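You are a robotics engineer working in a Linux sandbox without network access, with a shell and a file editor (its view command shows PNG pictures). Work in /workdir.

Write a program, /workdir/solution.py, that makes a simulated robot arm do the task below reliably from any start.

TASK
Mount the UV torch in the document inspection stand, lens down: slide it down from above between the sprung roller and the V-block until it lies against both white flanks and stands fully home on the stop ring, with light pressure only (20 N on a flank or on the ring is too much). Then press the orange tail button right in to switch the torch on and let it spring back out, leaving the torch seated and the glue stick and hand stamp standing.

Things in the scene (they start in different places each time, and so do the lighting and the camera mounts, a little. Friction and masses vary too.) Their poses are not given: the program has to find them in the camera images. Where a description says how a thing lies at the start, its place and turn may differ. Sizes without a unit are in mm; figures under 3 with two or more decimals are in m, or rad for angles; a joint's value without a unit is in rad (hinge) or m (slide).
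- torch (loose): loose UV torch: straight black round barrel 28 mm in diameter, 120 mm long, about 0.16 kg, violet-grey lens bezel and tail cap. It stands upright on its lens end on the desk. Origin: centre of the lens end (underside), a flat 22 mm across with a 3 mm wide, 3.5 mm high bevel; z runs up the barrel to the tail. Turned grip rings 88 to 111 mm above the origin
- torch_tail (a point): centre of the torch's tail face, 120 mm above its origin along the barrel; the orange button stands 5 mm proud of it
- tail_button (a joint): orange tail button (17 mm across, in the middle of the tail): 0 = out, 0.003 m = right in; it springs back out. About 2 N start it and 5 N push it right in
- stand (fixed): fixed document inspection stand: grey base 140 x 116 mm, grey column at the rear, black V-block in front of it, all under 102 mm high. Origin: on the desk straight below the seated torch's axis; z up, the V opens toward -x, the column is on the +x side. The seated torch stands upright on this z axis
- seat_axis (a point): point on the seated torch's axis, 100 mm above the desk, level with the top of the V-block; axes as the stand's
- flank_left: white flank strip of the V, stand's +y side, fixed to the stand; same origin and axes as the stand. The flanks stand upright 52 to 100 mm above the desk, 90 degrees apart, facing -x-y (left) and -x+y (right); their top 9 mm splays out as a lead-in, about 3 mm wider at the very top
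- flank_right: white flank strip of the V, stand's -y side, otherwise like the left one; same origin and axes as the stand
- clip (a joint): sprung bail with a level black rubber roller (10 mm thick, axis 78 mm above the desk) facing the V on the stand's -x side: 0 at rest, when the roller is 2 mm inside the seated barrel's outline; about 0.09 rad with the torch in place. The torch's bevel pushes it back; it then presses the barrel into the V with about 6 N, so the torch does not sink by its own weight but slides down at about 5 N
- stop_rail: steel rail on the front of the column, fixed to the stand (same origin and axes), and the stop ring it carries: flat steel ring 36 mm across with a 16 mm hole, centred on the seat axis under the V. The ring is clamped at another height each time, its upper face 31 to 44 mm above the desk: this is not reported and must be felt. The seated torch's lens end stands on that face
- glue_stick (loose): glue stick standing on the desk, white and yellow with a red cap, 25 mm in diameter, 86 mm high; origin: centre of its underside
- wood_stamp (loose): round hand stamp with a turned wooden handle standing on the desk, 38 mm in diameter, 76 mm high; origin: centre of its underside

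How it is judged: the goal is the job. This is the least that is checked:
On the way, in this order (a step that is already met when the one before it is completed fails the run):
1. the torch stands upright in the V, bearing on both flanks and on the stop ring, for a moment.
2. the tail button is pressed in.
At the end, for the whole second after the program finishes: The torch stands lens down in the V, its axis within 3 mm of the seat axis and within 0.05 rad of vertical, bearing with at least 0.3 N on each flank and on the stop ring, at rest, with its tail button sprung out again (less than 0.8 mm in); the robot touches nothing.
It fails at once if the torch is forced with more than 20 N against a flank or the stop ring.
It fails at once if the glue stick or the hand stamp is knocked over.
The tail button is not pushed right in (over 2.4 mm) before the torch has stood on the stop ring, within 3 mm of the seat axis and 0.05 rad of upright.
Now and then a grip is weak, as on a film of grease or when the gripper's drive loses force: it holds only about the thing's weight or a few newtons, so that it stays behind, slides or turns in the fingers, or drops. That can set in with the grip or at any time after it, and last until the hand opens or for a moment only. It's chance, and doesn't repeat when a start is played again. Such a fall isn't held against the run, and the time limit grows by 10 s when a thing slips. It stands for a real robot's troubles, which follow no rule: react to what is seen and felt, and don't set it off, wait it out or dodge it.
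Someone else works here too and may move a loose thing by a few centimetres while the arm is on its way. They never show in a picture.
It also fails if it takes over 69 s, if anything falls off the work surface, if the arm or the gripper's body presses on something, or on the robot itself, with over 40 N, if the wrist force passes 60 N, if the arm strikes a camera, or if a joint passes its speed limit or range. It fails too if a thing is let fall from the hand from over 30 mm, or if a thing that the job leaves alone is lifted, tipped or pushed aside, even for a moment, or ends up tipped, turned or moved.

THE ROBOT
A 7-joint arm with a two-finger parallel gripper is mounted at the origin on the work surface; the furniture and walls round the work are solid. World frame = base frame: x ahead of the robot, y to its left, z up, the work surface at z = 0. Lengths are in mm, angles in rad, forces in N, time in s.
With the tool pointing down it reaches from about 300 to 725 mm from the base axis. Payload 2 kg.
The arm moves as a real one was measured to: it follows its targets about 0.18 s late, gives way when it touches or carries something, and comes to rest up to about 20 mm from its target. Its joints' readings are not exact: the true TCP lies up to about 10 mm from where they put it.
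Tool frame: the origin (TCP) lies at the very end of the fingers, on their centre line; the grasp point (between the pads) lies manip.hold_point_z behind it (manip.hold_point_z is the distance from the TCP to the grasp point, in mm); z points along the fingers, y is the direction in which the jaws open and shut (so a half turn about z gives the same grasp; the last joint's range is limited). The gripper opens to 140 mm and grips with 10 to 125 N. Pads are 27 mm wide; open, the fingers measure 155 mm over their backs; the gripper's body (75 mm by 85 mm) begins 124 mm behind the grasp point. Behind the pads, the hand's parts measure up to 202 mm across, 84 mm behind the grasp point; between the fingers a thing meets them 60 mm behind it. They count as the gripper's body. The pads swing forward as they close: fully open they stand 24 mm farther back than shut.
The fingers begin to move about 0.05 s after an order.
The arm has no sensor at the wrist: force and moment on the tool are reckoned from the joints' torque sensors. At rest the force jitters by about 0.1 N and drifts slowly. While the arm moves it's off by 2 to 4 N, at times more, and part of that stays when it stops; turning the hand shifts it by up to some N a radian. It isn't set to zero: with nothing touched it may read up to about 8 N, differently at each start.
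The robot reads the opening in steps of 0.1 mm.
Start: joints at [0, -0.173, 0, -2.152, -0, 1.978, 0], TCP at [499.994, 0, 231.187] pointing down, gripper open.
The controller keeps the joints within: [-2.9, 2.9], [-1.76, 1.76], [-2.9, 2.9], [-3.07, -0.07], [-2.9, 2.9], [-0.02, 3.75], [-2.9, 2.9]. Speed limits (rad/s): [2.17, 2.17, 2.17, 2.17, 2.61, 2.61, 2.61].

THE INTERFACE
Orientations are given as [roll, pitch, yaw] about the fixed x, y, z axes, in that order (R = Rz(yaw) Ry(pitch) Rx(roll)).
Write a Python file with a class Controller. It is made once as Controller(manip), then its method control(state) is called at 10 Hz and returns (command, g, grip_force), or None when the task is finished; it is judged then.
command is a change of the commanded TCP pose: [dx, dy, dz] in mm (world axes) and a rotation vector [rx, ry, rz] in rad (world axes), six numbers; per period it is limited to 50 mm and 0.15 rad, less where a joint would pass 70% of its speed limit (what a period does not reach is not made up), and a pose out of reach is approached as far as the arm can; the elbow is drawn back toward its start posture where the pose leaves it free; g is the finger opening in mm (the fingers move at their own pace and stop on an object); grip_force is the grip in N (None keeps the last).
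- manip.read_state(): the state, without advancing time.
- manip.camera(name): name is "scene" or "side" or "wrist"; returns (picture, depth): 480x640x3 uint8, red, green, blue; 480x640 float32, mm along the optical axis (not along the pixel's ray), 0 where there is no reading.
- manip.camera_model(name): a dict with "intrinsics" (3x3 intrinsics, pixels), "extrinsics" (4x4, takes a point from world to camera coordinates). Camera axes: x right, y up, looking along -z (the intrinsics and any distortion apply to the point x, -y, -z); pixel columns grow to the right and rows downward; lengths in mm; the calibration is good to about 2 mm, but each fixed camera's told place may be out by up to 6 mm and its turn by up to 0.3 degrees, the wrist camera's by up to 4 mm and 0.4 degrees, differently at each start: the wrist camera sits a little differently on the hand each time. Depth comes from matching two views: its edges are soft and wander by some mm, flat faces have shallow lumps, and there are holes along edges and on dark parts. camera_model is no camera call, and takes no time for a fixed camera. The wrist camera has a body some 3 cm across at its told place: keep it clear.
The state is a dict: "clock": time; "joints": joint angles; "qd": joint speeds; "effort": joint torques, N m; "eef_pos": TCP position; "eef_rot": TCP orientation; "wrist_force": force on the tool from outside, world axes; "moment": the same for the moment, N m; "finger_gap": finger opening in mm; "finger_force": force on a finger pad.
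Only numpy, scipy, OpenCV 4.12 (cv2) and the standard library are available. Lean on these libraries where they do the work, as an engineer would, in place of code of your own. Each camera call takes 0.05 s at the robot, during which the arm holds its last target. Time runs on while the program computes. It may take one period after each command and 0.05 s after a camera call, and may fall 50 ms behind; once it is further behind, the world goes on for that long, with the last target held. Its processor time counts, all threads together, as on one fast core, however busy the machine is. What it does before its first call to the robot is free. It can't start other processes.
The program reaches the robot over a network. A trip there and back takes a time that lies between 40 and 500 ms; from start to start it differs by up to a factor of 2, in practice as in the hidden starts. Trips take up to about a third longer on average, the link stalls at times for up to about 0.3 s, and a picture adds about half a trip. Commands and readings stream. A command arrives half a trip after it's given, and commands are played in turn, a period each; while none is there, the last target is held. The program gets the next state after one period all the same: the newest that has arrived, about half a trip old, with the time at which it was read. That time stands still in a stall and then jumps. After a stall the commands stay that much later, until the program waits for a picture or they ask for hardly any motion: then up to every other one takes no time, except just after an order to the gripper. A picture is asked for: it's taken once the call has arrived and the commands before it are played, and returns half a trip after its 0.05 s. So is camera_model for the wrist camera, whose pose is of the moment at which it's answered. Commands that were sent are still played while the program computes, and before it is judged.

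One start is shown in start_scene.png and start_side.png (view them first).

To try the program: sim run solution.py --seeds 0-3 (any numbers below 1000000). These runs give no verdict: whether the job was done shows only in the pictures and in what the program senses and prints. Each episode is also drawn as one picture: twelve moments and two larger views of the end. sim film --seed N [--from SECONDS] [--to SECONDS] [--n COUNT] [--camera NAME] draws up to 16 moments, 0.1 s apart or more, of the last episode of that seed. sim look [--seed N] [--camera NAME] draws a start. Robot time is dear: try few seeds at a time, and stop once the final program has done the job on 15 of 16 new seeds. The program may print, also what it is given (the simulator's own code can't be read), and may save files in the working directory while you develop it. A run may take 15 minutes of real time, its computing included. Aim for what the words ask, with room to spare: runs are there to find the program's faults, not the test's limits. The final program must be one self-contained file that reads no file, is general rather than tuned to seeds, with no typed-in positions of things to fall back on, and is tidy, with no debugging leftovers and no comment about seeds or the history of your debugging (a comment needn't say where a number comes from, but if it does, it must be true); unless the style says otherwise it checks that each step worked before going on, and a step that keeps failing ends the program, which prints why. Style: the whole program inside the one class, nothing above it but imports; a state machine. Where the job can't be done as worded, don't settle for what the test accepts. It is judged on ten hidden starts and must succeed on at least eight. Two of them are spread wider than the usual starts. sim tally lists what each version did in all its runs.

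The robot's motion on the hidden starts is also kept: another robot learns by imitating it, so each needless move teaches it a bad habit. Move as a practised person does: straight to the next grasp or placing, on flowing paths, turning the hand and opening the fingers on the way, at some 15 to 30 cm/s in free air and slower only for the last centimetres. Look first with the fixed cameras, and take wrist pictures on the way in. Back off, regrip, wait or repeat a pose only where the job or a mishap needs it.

View /workdir/start_scene.png

View /workdir/start_side.png

```bash
cd /workdir; ls -la; sim --help; sim run --help; sim film --help; sim look --help; nproc; python3 -V
```

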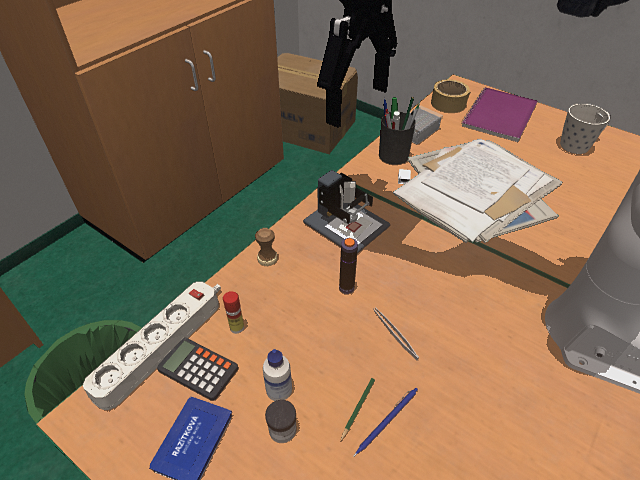

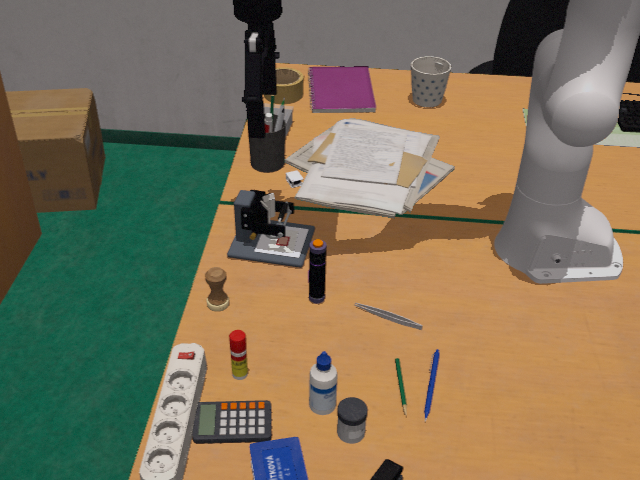

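```text
total 892
drwxr-xr-x  3 agent agent   4096 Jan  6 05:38 .
drwxr-xr-x 23 root  root    4096 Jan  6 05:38 ..
drwxr-xr-x  2 agent agent   4096 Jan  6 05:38 pics
-rw-r--r--  1 agent agent 465983 Jan  1  1970 start_scene.png
-rw-r--r--  1 agent agent 433350 Jan  1  1970 start_side.png
usage: sim [-h] {run,look,film,tally} ...

positional arguments:
  {run,look,film,tally}

options:
  -h, --help            show this help message and exit
usage: sim run [-h] [--seeds SEEDS] [--film] program

positional arguments:
  program

options:
  -h, --help     show this help message and exit
  --seeds SEEDS
  --film
usage: sim film [-h] [--seed SEED] [--from START] [--to STOP] [--n N]
                [--camera CAMERA]

options:
  -h, --help       show this help message and exit
  --seed SEED
  --from START
  --to STOP
  --n N
  --camera CAMERA
usage: sim look [-h] [--seed SEED] [--camera CAMERA]

options:
  -h, --help       show this help message and exit
  --seed SEED
  --camera CAMERA
4
Python 3.13.15
```

```bash
cd /workdir; for s in 0 1 2 3 4 5 6 7; do sim look --seed $s; done; sim look --seed 0 --camera wrist; ls pics; python3 -c "import matplotlib; print(matplotlib.__version__)"; sim tally
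```

```text
picture: /workdir/pics/look_1.png
picture: /workdir/pics/look_2.png
picture: /workdir/pics/look_3.png
picture: /workdir/pics/look_4.png
picture: /workdir/pics/look_5.png
picture: /workdir/pics/look_6.png
picture: /workdir/pics/look_7.png
picture: /workdir/pics/look_8.png
picture: /workdir/pics/look_9.png
look_1.png
look_2.png
look_3.png
look_4.png
look_5.png
look_6.png
look_7.png
look_8.png
look_9.png
no runs yet
Traceback (most recent call last):
  File "<string>", line 1, in <module>
    import matplotlib; print(matplotlib.__version__)
    ^^^^^^^^^^^^^^^^^
ModuleNotFoundError: No module named 'matplotlib'
```

```bash
cd /workdir; python3 -c "
import cv2,numpy as np
im=[cv2.imread(f'pics/look_{i}.png') for i in range(1,10)]
print([i.shape for i in im])
cv2.imwrite('m.png',np.vstack([np.hstack(im[i:i+3]) for i in (0,3,6)])) if im[0].shape==im[8].shape else None
"
```

View /workdir/m.png

```text
[(480, 640, 3), (480, 640, 3), (480, 640, 3), (480, 640, 3), (480, 640, 3), (480, 640, 3), (480, 640, 3), (480, 640, 3), (480, 640, 3)]
```

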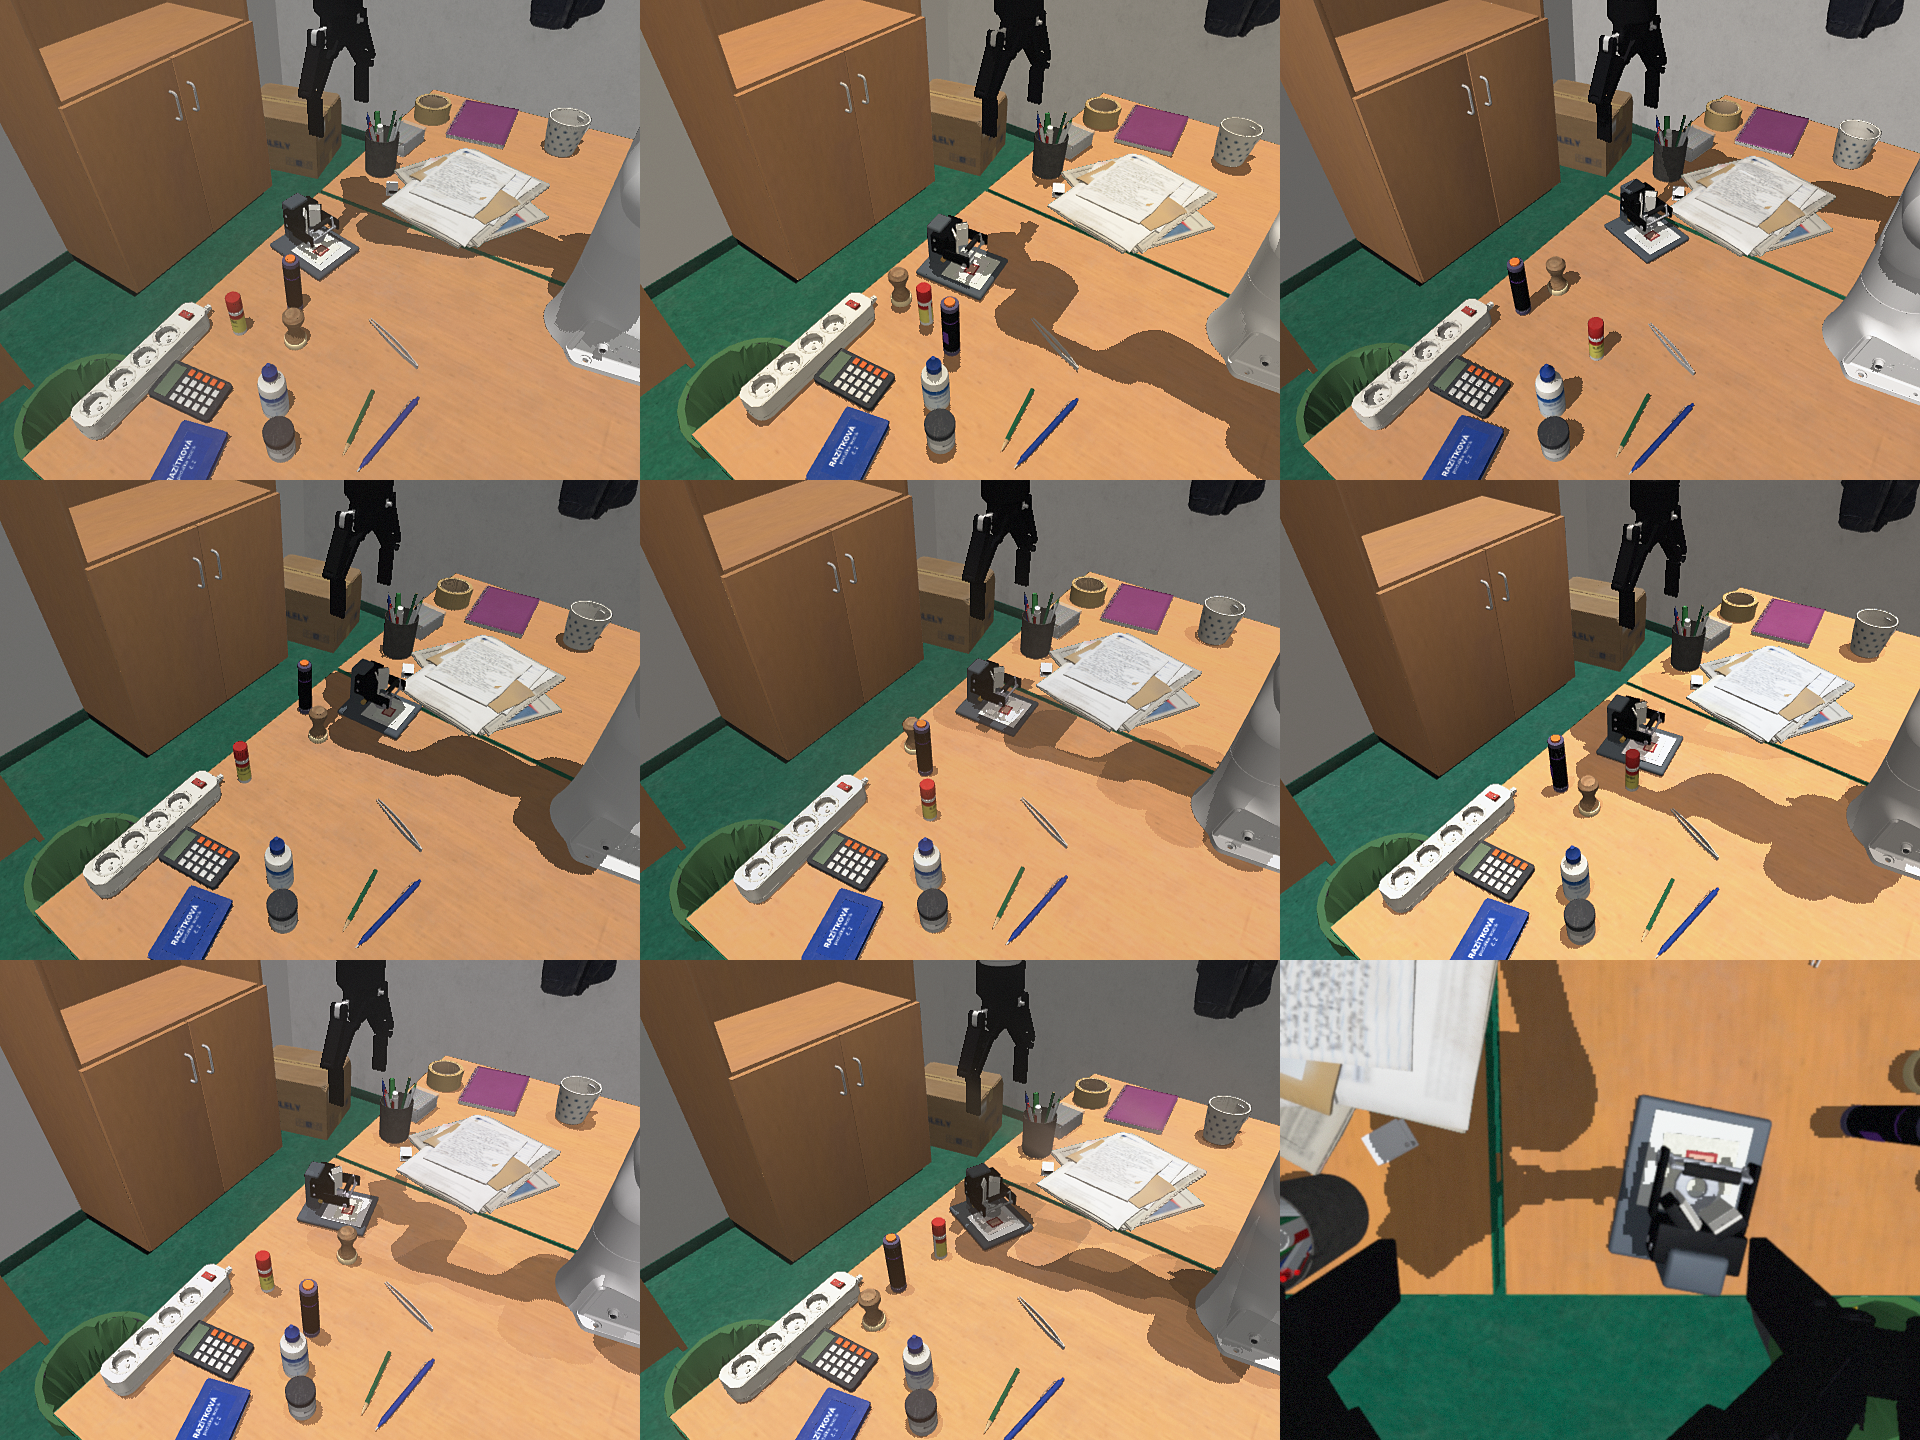

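```bash
cd /workdir; mkdir -p data; cat > cap.py <<'E'
import numpy as np, pickle, time, os
class Controller:
    def __init__(s, manip):
        s.m=manip; s.n=0
        print([a for a in dir(manip) if not a.startswith('_')], manip.hold_point_z)
    def control(s, st):
        d={'st':st}
        print(st)
        for c in ('scene','side','wrist'):
            d[c]=s.m.camera(c)+(s.m.camera_model(c),)
            print(c,d[c][2], s.m.read_state()['clock'])
        pickle.dump(d,open('data/start_%d.pkl'%int(st['wrist_force'][0]*1e6%1e6),'wb'))
        return None
E
sim run cap.py --seeds 0-3; ls -lt data
```

```text
seed 0: ran (2.08 s)
  peaks (forces smoothed over 0.04 s; joint_speed as a share of its limit): {'wrist_N': 0.03, 'joint_speed': 0.0}
  printed:
    ['Unreachable', 'camera', 'camera_model', 'hold_point_z', 'read_state'] 18.8
    {'clock': 0.0, 'joints': array([-2.14717181e-06, -1.69293455e-01,  3.89277041e-06, -2.15126186e+00,
           -7.74490904e-08,  1.97845991e+00,  3.78381479e-06]), 'qd': array([-0.00085425, -0.00023618, -0.00044868, -0.00025208,  0.00038769,
            0.00145367,  0.00017266]), 'effort': array([ -0.93856159, -27.65341766,  -1.10458893,  25.05390094,
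             0.32700325,   2.4002405 ,  -0.18181795]), 'eef_pos': array([4.99816155e+02, 7.54439756e-04, 2.29355206e+02]), 'eef_rot': array([ 3.14159191e+00,  3.50848997e-03, -2.06548538e-06]), 'wrist_force': array([ 1.89699093,  2.01063945, -3.26349899]), 'moment': array([ 0.18141834, -0.29380378, -0.07629114]), 'finger_force': 0.0, 'finger_gap': 139.986}
    scene {'intrinsics': array([[489.74615602,   0.        , 329.44829363],
           [  0.        , 489.74615602, 250.3623516 ],
           [  0.        ,   0.        ,   1.        ]]), 'extrinsics': array([[-8.35631830e-01, -5.48963553e-01, -1.89331024e-02,
             4.30589417e+02],
           [ 3.67234892e-01, -5.83973050e-01,  7.23957188e-01,
            -1.24515631e+02],
           [-4.08482532e-01,  5.98008774e-01,  6.89585040e-01,
            -8.28033600e+02],
           [ 0.00000000e+00,  0.00000000e+00,  0.00000000e+00,
             1.00000000e+00]])} 0.1583
    side {'intrinsics': array([[797.97725652,   0.        , 299.19425564],
           [  0.        , 797.97725652, 241.4672147 ],
           [  0.        ,   0.        ,   1.        ]]), 'extrinsics': array([[-9.90821924e-01, -1.34779339e-01, -1.03171914e-02,
             4.39581147e+02],
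           [ 7.66557425e-02, -6.23112902e-01,  7.78366372e-01,
            -6.09637919e+00],
           [-1.11336480e-01,  7.70431594e-01,  6.27725534e-01,
            -1.46714502e+03],
           [ 0.00000000e+00,  0.00000000e+00,  0.00000000e+00,
             1.00000000e+00]])} 0.3917
    wrist {'intrinsics': array([[519.25738818,   0.        , 326.42868349],
           [  0.        , 519.25738818, 239.45276208],
           [  0.        ,   0.        ,   1.        ]]), 'extrinsics': array([[ 2.09972081e-05,  9.99999713e-01,  7.57762323e-04,
            -1.40883160e+01],
           [-9.79753660e-01,  1.72281260e-04, -2.00206733e-01,
             5.14544786e+02],
           [-2.00206806e-01, -7.38216627e-04,  9.79753382e-01,
            -3.57299190e+02],
           [ 0.00000000e+00,  0.00000000e+00,  0.00000000e+00,
             1.00000000e+00]])} 0.7167
seed 1: ran (1.92 s)
  peaks (forces smoothed over 0.04 s; joint_speed as a share of its limit): {'wrist_N': 0.03, 'joint_speed': 0.0}
  printed:
    ['Unreachable', 'camera', 'camera_model', 'hold_point_z', 'read_state'] 18.8
    {'clock': 0.0, 'joints': array([ 2.58643065e-07, -1.69291250e-01,  5.37647800e-07, -2.15126425e+00,
            6.02164046e-07,  1.97846627e+00, -9.71454007e-07]), 'qd': array([-7.31802600e-04,  7.47816047e-05,  1.14882640e-03,  4.72293081e-04,
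            4.92793993e-04,  8.18095959e-04,  4.12546888e-04]), 'effort': array([  1.78728234, -26.52860634,   1.66332828,  24.67883832,
             0.81363585,   2.78007785,  -0.35753256]), 'eef_pos': array([4.99817134e+02, 5.57724212e-04, 2.29353526e+02]), 'eef_rot': array([-3.14159219e+00,  3.50672600e-03,  1.52100497e-06]), 'wrist_force': array([-0.15239627, -3.08280278, -0.87299724]), 'moment': array([-0.06321089,  0.06897165, -0.24751752]), 'finger_force': 0.0, 'finger_gap': 139.986}
    scene {'intrinsics': array([[489.74615602,   0.        , 329.44829363],
           [  0.        , 489.74615602, 250.3623516 ],
           [  0.        ,   0.        ,   1.        ]]), 'extrinsics': array([[-8.00048978e-01, -5.99918042e-01, -4.46936248e-03,
             4.76063671e+02],
           [ 4.12110937e-01, -5.54973394e-01,  7.22612695e-01,
            -1.44132032e+02],
           [-4.35988771e-01,  5.76283675e-01,  6.91238683e-01,
            -8.18365324e+02],
           [ 0.00000000e+00,  0.00000000e+00,  0.00000000e+00,
             1.00000000e+00]])} 0.1333
    side {'intrinsics': array([[797.97725652,   0.        , 299.19425564],
           [  0.        , 797.97725652, 241.4672147 ],
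           [  0.        ,   0.        ,   1.        ]]), 'extrinsics': array([[-9.93072421e-01, -1.17348965e-01, -6.03224061e-03,
             4.33726320e+02],
           [ 7.03589430e-02, -6.34963573e-01,  7.69331450e-01,
             2.15951242e+00],
           [-9.41105026e-02,  7.63577423e-01,  6.38821361e-01,
            -1.49101535e+03],
           [ 0.00000000e+00,  0.00000000e+00,  0.00000000e+00,
             1.00000000e+00]])} 0.3083
    wrist {'intrinsics': array([[519.25738818,   0.        , 326.42868349],
           [  0.        , 519.25738818, 239.45276208],
           [  0.        ,   0.        ,   1.        ]]), 'extrinsics': array([[ 2.11312389e-05,  9.99999713e-01,  7.57899958e-04,
            -1.40868103e+01],
           [-9.79753592e-01,  1.72440382e-04, -2.00207064e-01,
             5.14545632e+02],
           [-2.00207137e-01, -7.38324583e-04,  9.79753315e-01,
            -3.57302351e+02],
           [ 0.00000000e+00,  0.00000000e+00,  0.00000000e+00,
             1.00000000e+00]])} 0.5833
seed 2: ran (1.98 s)
  peaks (forces smoothed over 0.04 s; joint_speed as a share of its limit): {'wrist_N': 0.03, 'joint_speed': 0.0}
  printed:
    ['Unreachable', 'camera', 'camera_model', 'hold_point_z', 'read_state'] 18.8
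    {'clock': 0.0, 'joints': array([ 3.49686558e-06, -1.69291168e-01,  2.08497058e-06, -2.15126208e+00,
           -2.01530481e-06,  1.97846820e+00,  6.31877638e-07]), 'qd': array([ 0.00050504,  0.00040886,  0.00074657, -0.00086251,  0.00038943,
            0.00039085,  0.00015372]), 'effort': array([ 1.12728546e-01, -2.75569924e+01, -1.19849905e-02,  2.56304264e+01,
            4.35982861e-01,  2.87618900e+00, -1.25956427e-01]), 'eef_pos': array([4.99818734e+02, 2.15976077e-03, 2.29354677e+02]), 'eef_rot': array([3.14159045e+00, 3.50270786e-03, 5.71793739e-06]), 'wrist_force': array([-0.15645396, -0.21607919, -3.11095091]), 'moment': array([ 0.24813182, -0.02170063, -0.01224045]), 'finger_force': 0.0, 'finger_gap': 139.986}
    scene {'intrinsics': array([[489.74615602,   0.        , 329.44829363],
           [  0.        , 489.74615602, 250.3623516 ],
           [  0.        ,   0.        ,   1.        ]]), 'extrinsics': array([[-8.10401007e-01, -5.85875112e-01,  7.48966767e-04,
             4.36074146e+02],
           [ 4.07019189e-01, -5.62081403e-01,  7.19999914e-01,
            -1.43423896e+02],
           [-4.21409050e-01,  5.83793500e-01,  6.93973748e-01,
            -8.28488889e+02],
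           [ 0.00000000e+00,  0.00000000e+00,  0.00000000e+00,
             1.00000000e+00]])} 0.225
    side {'intrinsics': array([[797.97725652,   0.        , 299.19425564],
           [  0.        , 797.97725652, 241.4672147 ],
           [  0.        ,   0.        ,   1.        ]]), 'extrinsics': array([[-9.90951716e-01, -1.32687857e-01, -2.02145970e-02,
             4.69161450e+02],
           [ 6.98982148e-02, -6.38753171e-01,  7.66230139e-01,
             9.94474719e+00],
           [-1.14581573e-01,  7.57884107e-01,  6.42248195e-01,
            -1.47399487e+03],
           [ 0.00000000e+00,  0.00000000e+00,  0.00000000e+00,
             1.00000000e+00]])} 0.4083
    wrist {'intrinsics': array([[519.25738818,   0.        , 326.42868349],
           [  0.        , 519.25738818, 239.45276208],
           [  0.        ,   0.        ,   1.        ]]), 'extrinsics': array([[ 2.10240488e-05,  9.99999713e-01,  7.57788807e-04,
            -1.40842790e+01],
           [-9.79753636e-01,  1.72312947e-04, -2.00206849e-01,
             5.14550858e+02],
           [-2.00206922e-01, -7.38237180e-04,  9.79753358e-01,
            -3.57304586e+02],
           [ 0.00000000e+00,  0.00000000e+00,  0.00000000e+00,
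             1.00000000e+00]])} 0.65
seed 3: ran (2.12 s)
  peaks (forces smoothed over 0.04 s; joint_speed as a share of its limit): {'wrist_N': 0.03, 'joint_speed': 0.0}
  printed:
    ['Unreachable', 'camera', 'camera_model', 'hold_point_z', 'read_state'] 18.8
    {'clock': 0.0, 'joints': array([ 1.16351234e-06, -1.69291601e-01, -3.17942988e-07, -2.15126235e+00,
            3.84013561e-06,  1.97846501e+00,  1.39049952e-06]), 'qd': array([ 6.79706669e-05,  5.74119706e-04,  7.95323769e-05, -6.67555730e-04,
           -1.62379852e-05, -3.26953656e-04,  4.45232619e-05]), 'effort': array([ -0.4230349 , -25.2599137 ,  -0.60212845,  22.98797353,
             0.58585534,   2.18411167,  -0.0671437 ]), 'eef_pos': array([4.99817539e+02, 1.53342695e-03, 2.29354487e+02]), 'eef_rot': array([-3.14158908e+00,  3.50574615e-03, -2.06271419e-06]), 'wrist_force': array([1.30353152, 0.76804694, 1.63213682]), 'moment': array([ 0.03647803, -0.15032975,  0.03666738]), 'finger_force': 0.0, 'finger_gap': 139.986}
    scene {'intrinsics': array([[489.74615602,   0.        , 329.44829363],
           [  0.        , 489.74615602, 250.3623516 ],
           [  0.        ,   0.        ,   1.        ]]), 'extrinsics': array([[-7.97546169e-01, -6.03029919e-01,  1.65838746e-02,
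             4.50420979e+02],
           [ 4.28277552e-01, -5.46636265e-01,  7.19560374e-01,
            -1.55405639e+02],
           [-4.24851086e-01,  5.80985121e-01,  6.94231837e-01,
            -8.32284096e+02],
           [ 0.00000000e+00,  0.00000000e+00,  0.00000000e+00,
             1.00000000e+00]])} 0.1667
    side {'intrinsics': array([[797.97725652,   0.        , 299.19425564],
           [  0.        , 797.97725652, 241.4672147 ],
           [  0.        ,   0.        ,   1.        ]]), 'extrinsics': array([[-9.84096960e-01, -1.76387571e-01,  2.09904525e-02,
             4.56823468e+02],
           [ 1.29584309e-01, -6.32054500e-01,  7.64012445e-01,
            -9.56375706e+00],
           [-1.21495189e-01,  7.54582357e-01,  6.44859973e-01,
            -1.46933154e+03],
           [ 0.00000000e+00,  0.00000000e+00,  0.00000000e+00,
             1.00000000e+00]])} 0.3917
    wrist {'intrinsics': array([[519.25738818,   0.        , 326.42868349],
           [  0.        , 519.25738818, 239.45276208],
           [  0.        ,   0.        ,   1.        ]]), 'extrinsics': array([[ 2.11830320e-05,  9.99999713e-01,  7.57679705e-04,
            -1.40871011e+01],
           [-9.79753644e-01,  1.72446839e-04, -2.00206809e-01,
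             5.14546441e+02],
           [-2.00206883e-01, -7.38098465e-04,  9.79753367e-01,
            -3.57300912e+02],
           [ 0.00000000e+00,  0.00000000e+00,  0.00000000e+00,
             1.00000000e+00]])} 0.7667
4 run
total 25216
-rw-r--r-- 1 agent agent 6453153 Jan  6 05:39 start_896990.pkl
-rw-r--r-- 1 agent agent 6453153 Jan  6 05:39 start_303531.pkl
-rw-r--r-- 1 agent agent 6453153 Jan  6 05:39 start_847603.pkl
-rw-r--r-- 1 agent agent 6453153 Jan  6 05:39 start_843546.pkl
```

```bash
cd /workdir; cd data; mv start_896990.pkl s0.pkl; mv start_847603.pkl s1.pkl; mv start_843546.pkl s2.pkl; mv start_303531.pkl s3.pkl; cd ..
cat > u.py <<'E'
import numpy as np, cv2, pickle
def cloud(dep,m):
    K=np.array(m['intrinsics']);E=np.linalg.inv(m['extrinsics'])
    v,u=np.mgrid[:480,:640]
    p=np.stack([(u-K[0,2])/K[0,0]*dep,-(v-K[1,2])/K[1,1]*dep,-dep],-1)
    return p@E[:3,:3].T+E[:3,3]
def proj(P,m):
    K=np.array(m['intrinsics']);E=np.array(m['extrinsics'])
    p=np.asarray(P,float)@E[:3,:3].T+E[:3,3]
    return np.stack([K[0,2]+K[0,0]*p[...,0]/-p[...,2],K[1,2]+K[1,1]*p[...,1]/p[...,2]],-1)
def hm(P,dep,lo=-10,hi=130):
    h=cv2.applyColorMap(np.clip((P[...,2]-lo)/(hi-lo)*255,0,255).astype(np.uint8),cv2.COLORMAP_TURBO); h[dep==0]=0; return h
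E
python3 -c "
from u import *
rows=[]
for i in range(4):
    d=pickle.load(open(f'data/s{i}.pkl','rb'))
    im,dep,m=d['wrist']; P=cloud(dep,m)
    print([(k,v) for k,v in m.items() if k not in('intrinsics','extrinsics')],np.linalg.inv(m['extrinsics'])[:3,3],np.linalg.inv(d['scene'][2]['extrinsics'])[:3,3],np.linalg.inv(d['side'][2]['extrinsics'])[:3,3])
    rows.append(np.hstack([im[...,::-1],hm(P,dep)]))
cv2.imwrite('m.png',np.vstack(rows))
d=pickle.load(open(f'data/s0.pkl','rb'))
rows=[]
for c in ('scene','side'):
    im,dep,m=d[c]; P=cloud(dep,m)
    rows.append(np.hstack([im[...,::-1],hm(P,dep)]))
cv2.imwrite('m2.png',np.vstack(rows))
"
```

View /workdir/m.png

View /workdir/m2.png

```text
[] [432.59370388  13.73590134 453.09109609] [ 67.30344545 658.83548142 669.29596219] [ 272.66719682 1185.78260336  930.24485295]
[] [432.5937483   13.73427268 453.09450949] [ 83.47454852 677.22031905 671.96510578] [ 290.24950126 1190.77420616  953.44741677]
[] [432.59851897  13.73183565 453.09764662] [ 62.63848914 658.53551171 677.88812707] [ 295.32857285 1185.7215543   948.53449064]
[] [432.59494777  13.73464191 453.093146  ] [ 72.19147061 670.21164434 682.15213195] [ 272.28118472 1183.26482534  945.23099742]
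```

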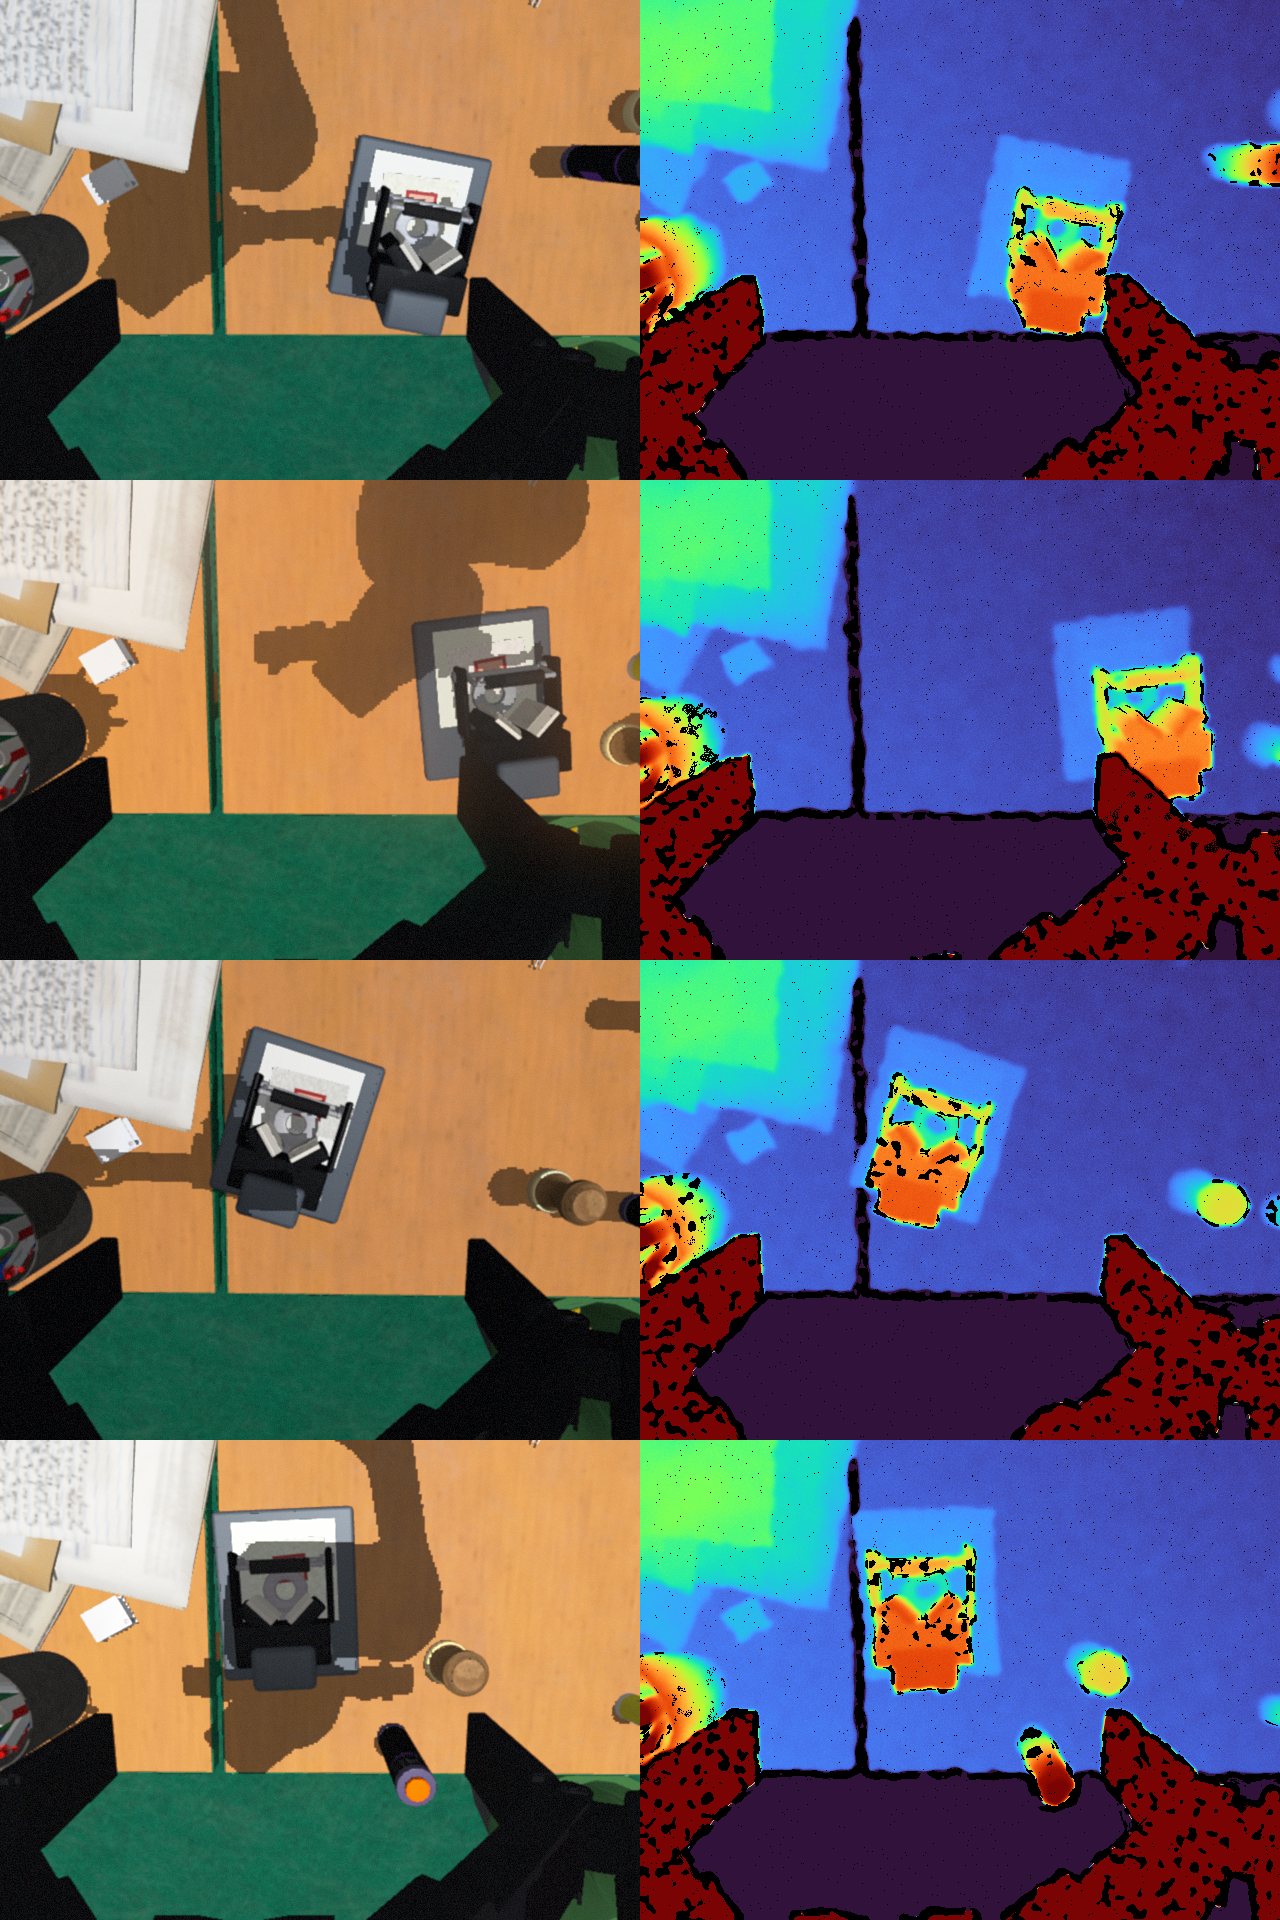

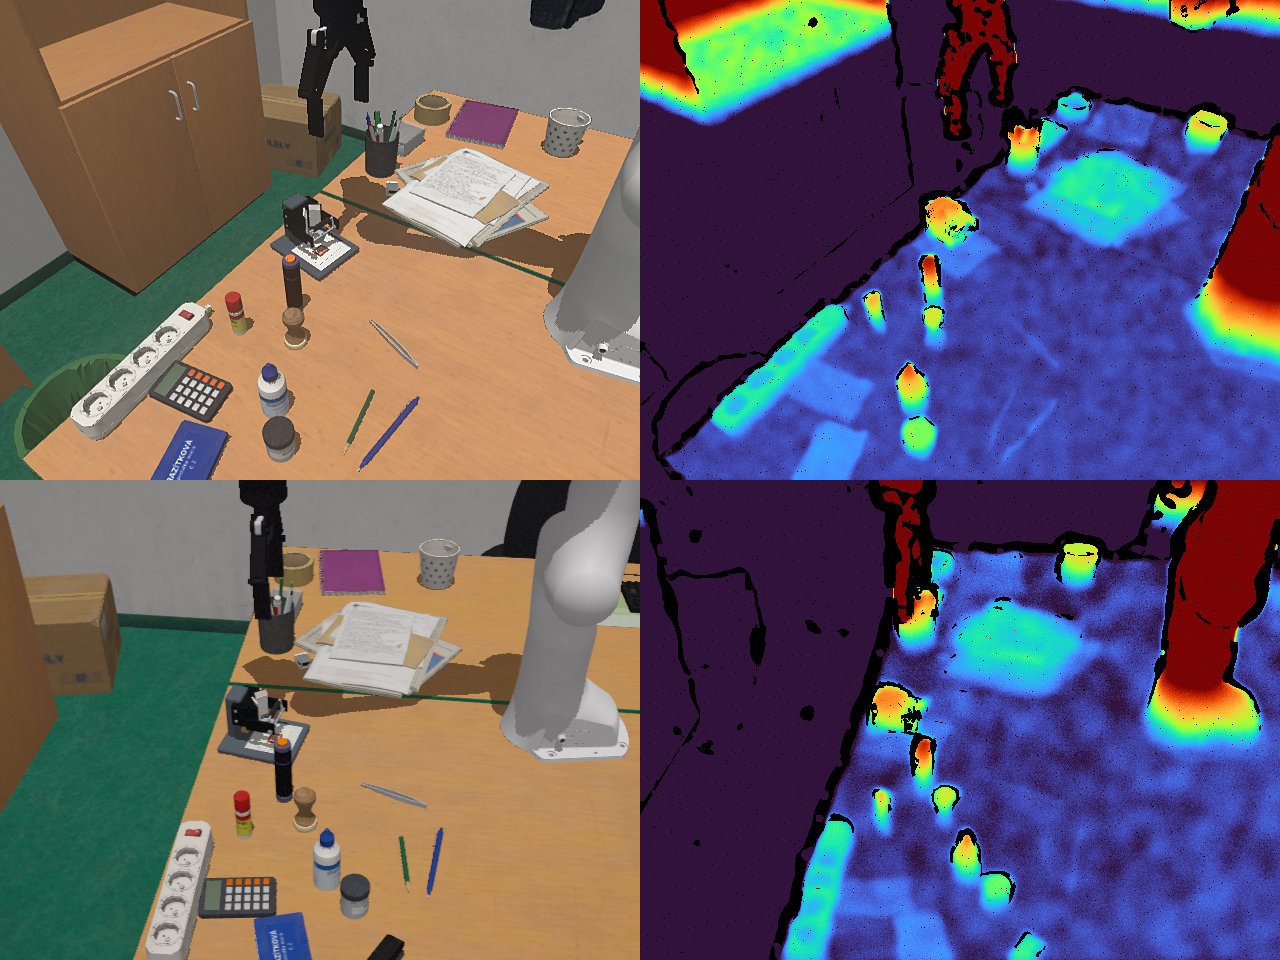

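```bash
cd /workdir; python3 -c "
from u import *
rows=[]
for i,(cx,cy) in enumerate([(410,235),(490,220),(295,165),(285,160)]):
    d=pickle.load(open(f'data/s{i}.pkl','rb'))
    for c in ('scene','side','wrist'):
        im,dep,m=d[c]; P=cloud(dep,m)
        k=(dep>0)&(abs(P[...,2])<15)&(im[...,0].astype(int)-im[...,2]>40)&(P[...,0]>250)&(P[...,1]>-50)
        Q=P[k]
        for _ in range(3):
            A=np.c_[Q[:,0]-480,Q[:,1]-50,np.ones(len(Q))];s=np.linalg.lstsq(A,Q[:,2],rcond=None)[0];r=Q[:,2]-A@s;Q=Q[abs(r)<2.5*r.std()]
        print(i,c,s.round(4),r.std())
    cr=lambda a:cv2.resize(a[cy-115:cy+115,cx-115:cx+115],None,fx=4,fy=4,interpolation=cv2.INTER_CUBIC)
    rows.append(cr((255*(im[...,::-1]/255.)**.6).astype(np.uint8)))
cv2.imwrite('m.png',np.vstack([np.hstack(rows[:2]),np.hstack(rows[2:])]))
"
```

View /workdir/m.png

```text
0 scene [-1.2000e-03  4.1000e-03 -1.6563e+00] 1.9993066065082166
0 side [-4.000e-04 -4.000e-04 -2.182e+00] 3.575917451330631
0 wrist [ 0.018  -0.0186  3.2266] 0.8836480702323031
1 scene [ 2.9000e-03  3.4000e-03 -4.5772e+00] 1.9388988364281723
1 side [ 4.1000e-03 -2.0000e-04 -5.3797e+00] 3.6664691371465454
1 wrist [ 0.0182 -0.0145  0.6619] 0.8920034081220529
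2 scene [ 4.2000e-03  4.8000e-03 -5.3343e+00] 1.9567708932424106
2 side [ 6.5000e-03  2.4000e-03 -9.2848e+00] 3.1396051674158985
2 wrist [ 0.0167 -0.0105  1.6678] 0.8995890610610002
3 scene [ 1.6000e-03 -1.5000e-03  2.5019e+00] 1.9629542971895677
3 side [-1.3000e-03 -3.4000e-03  7.9272e+00] 3.251221679534413
3 wrist [ 0.0188 -0.0163  5.8363] 0.8832571043911831
```

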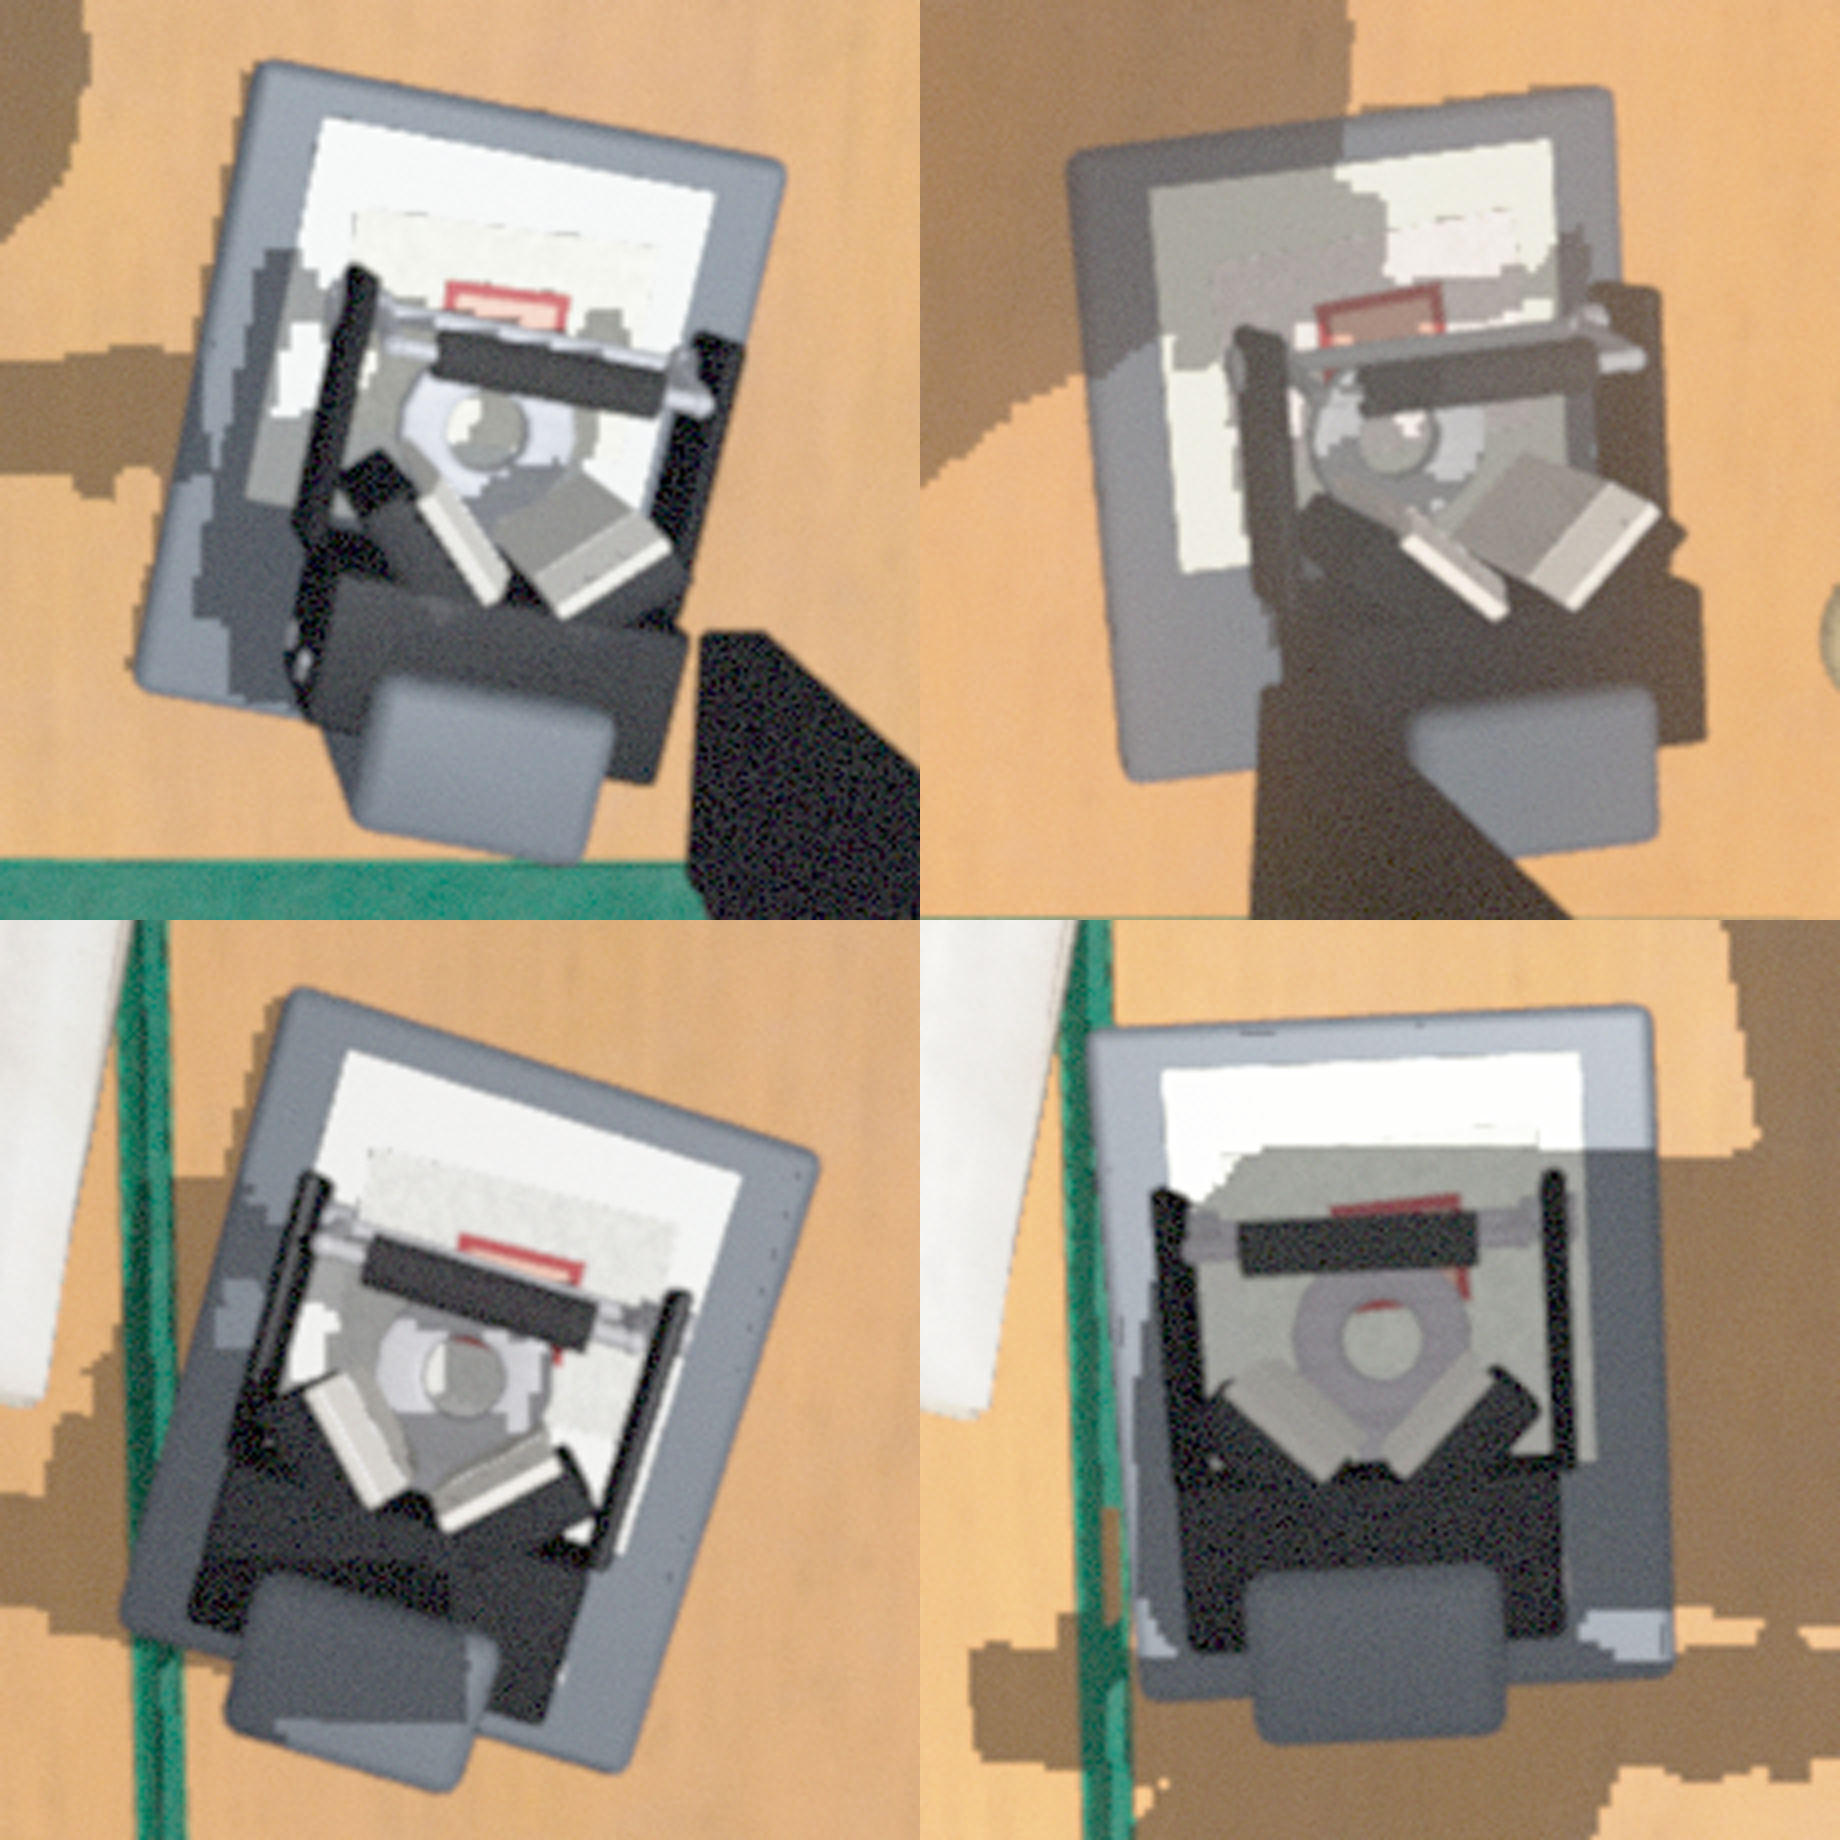

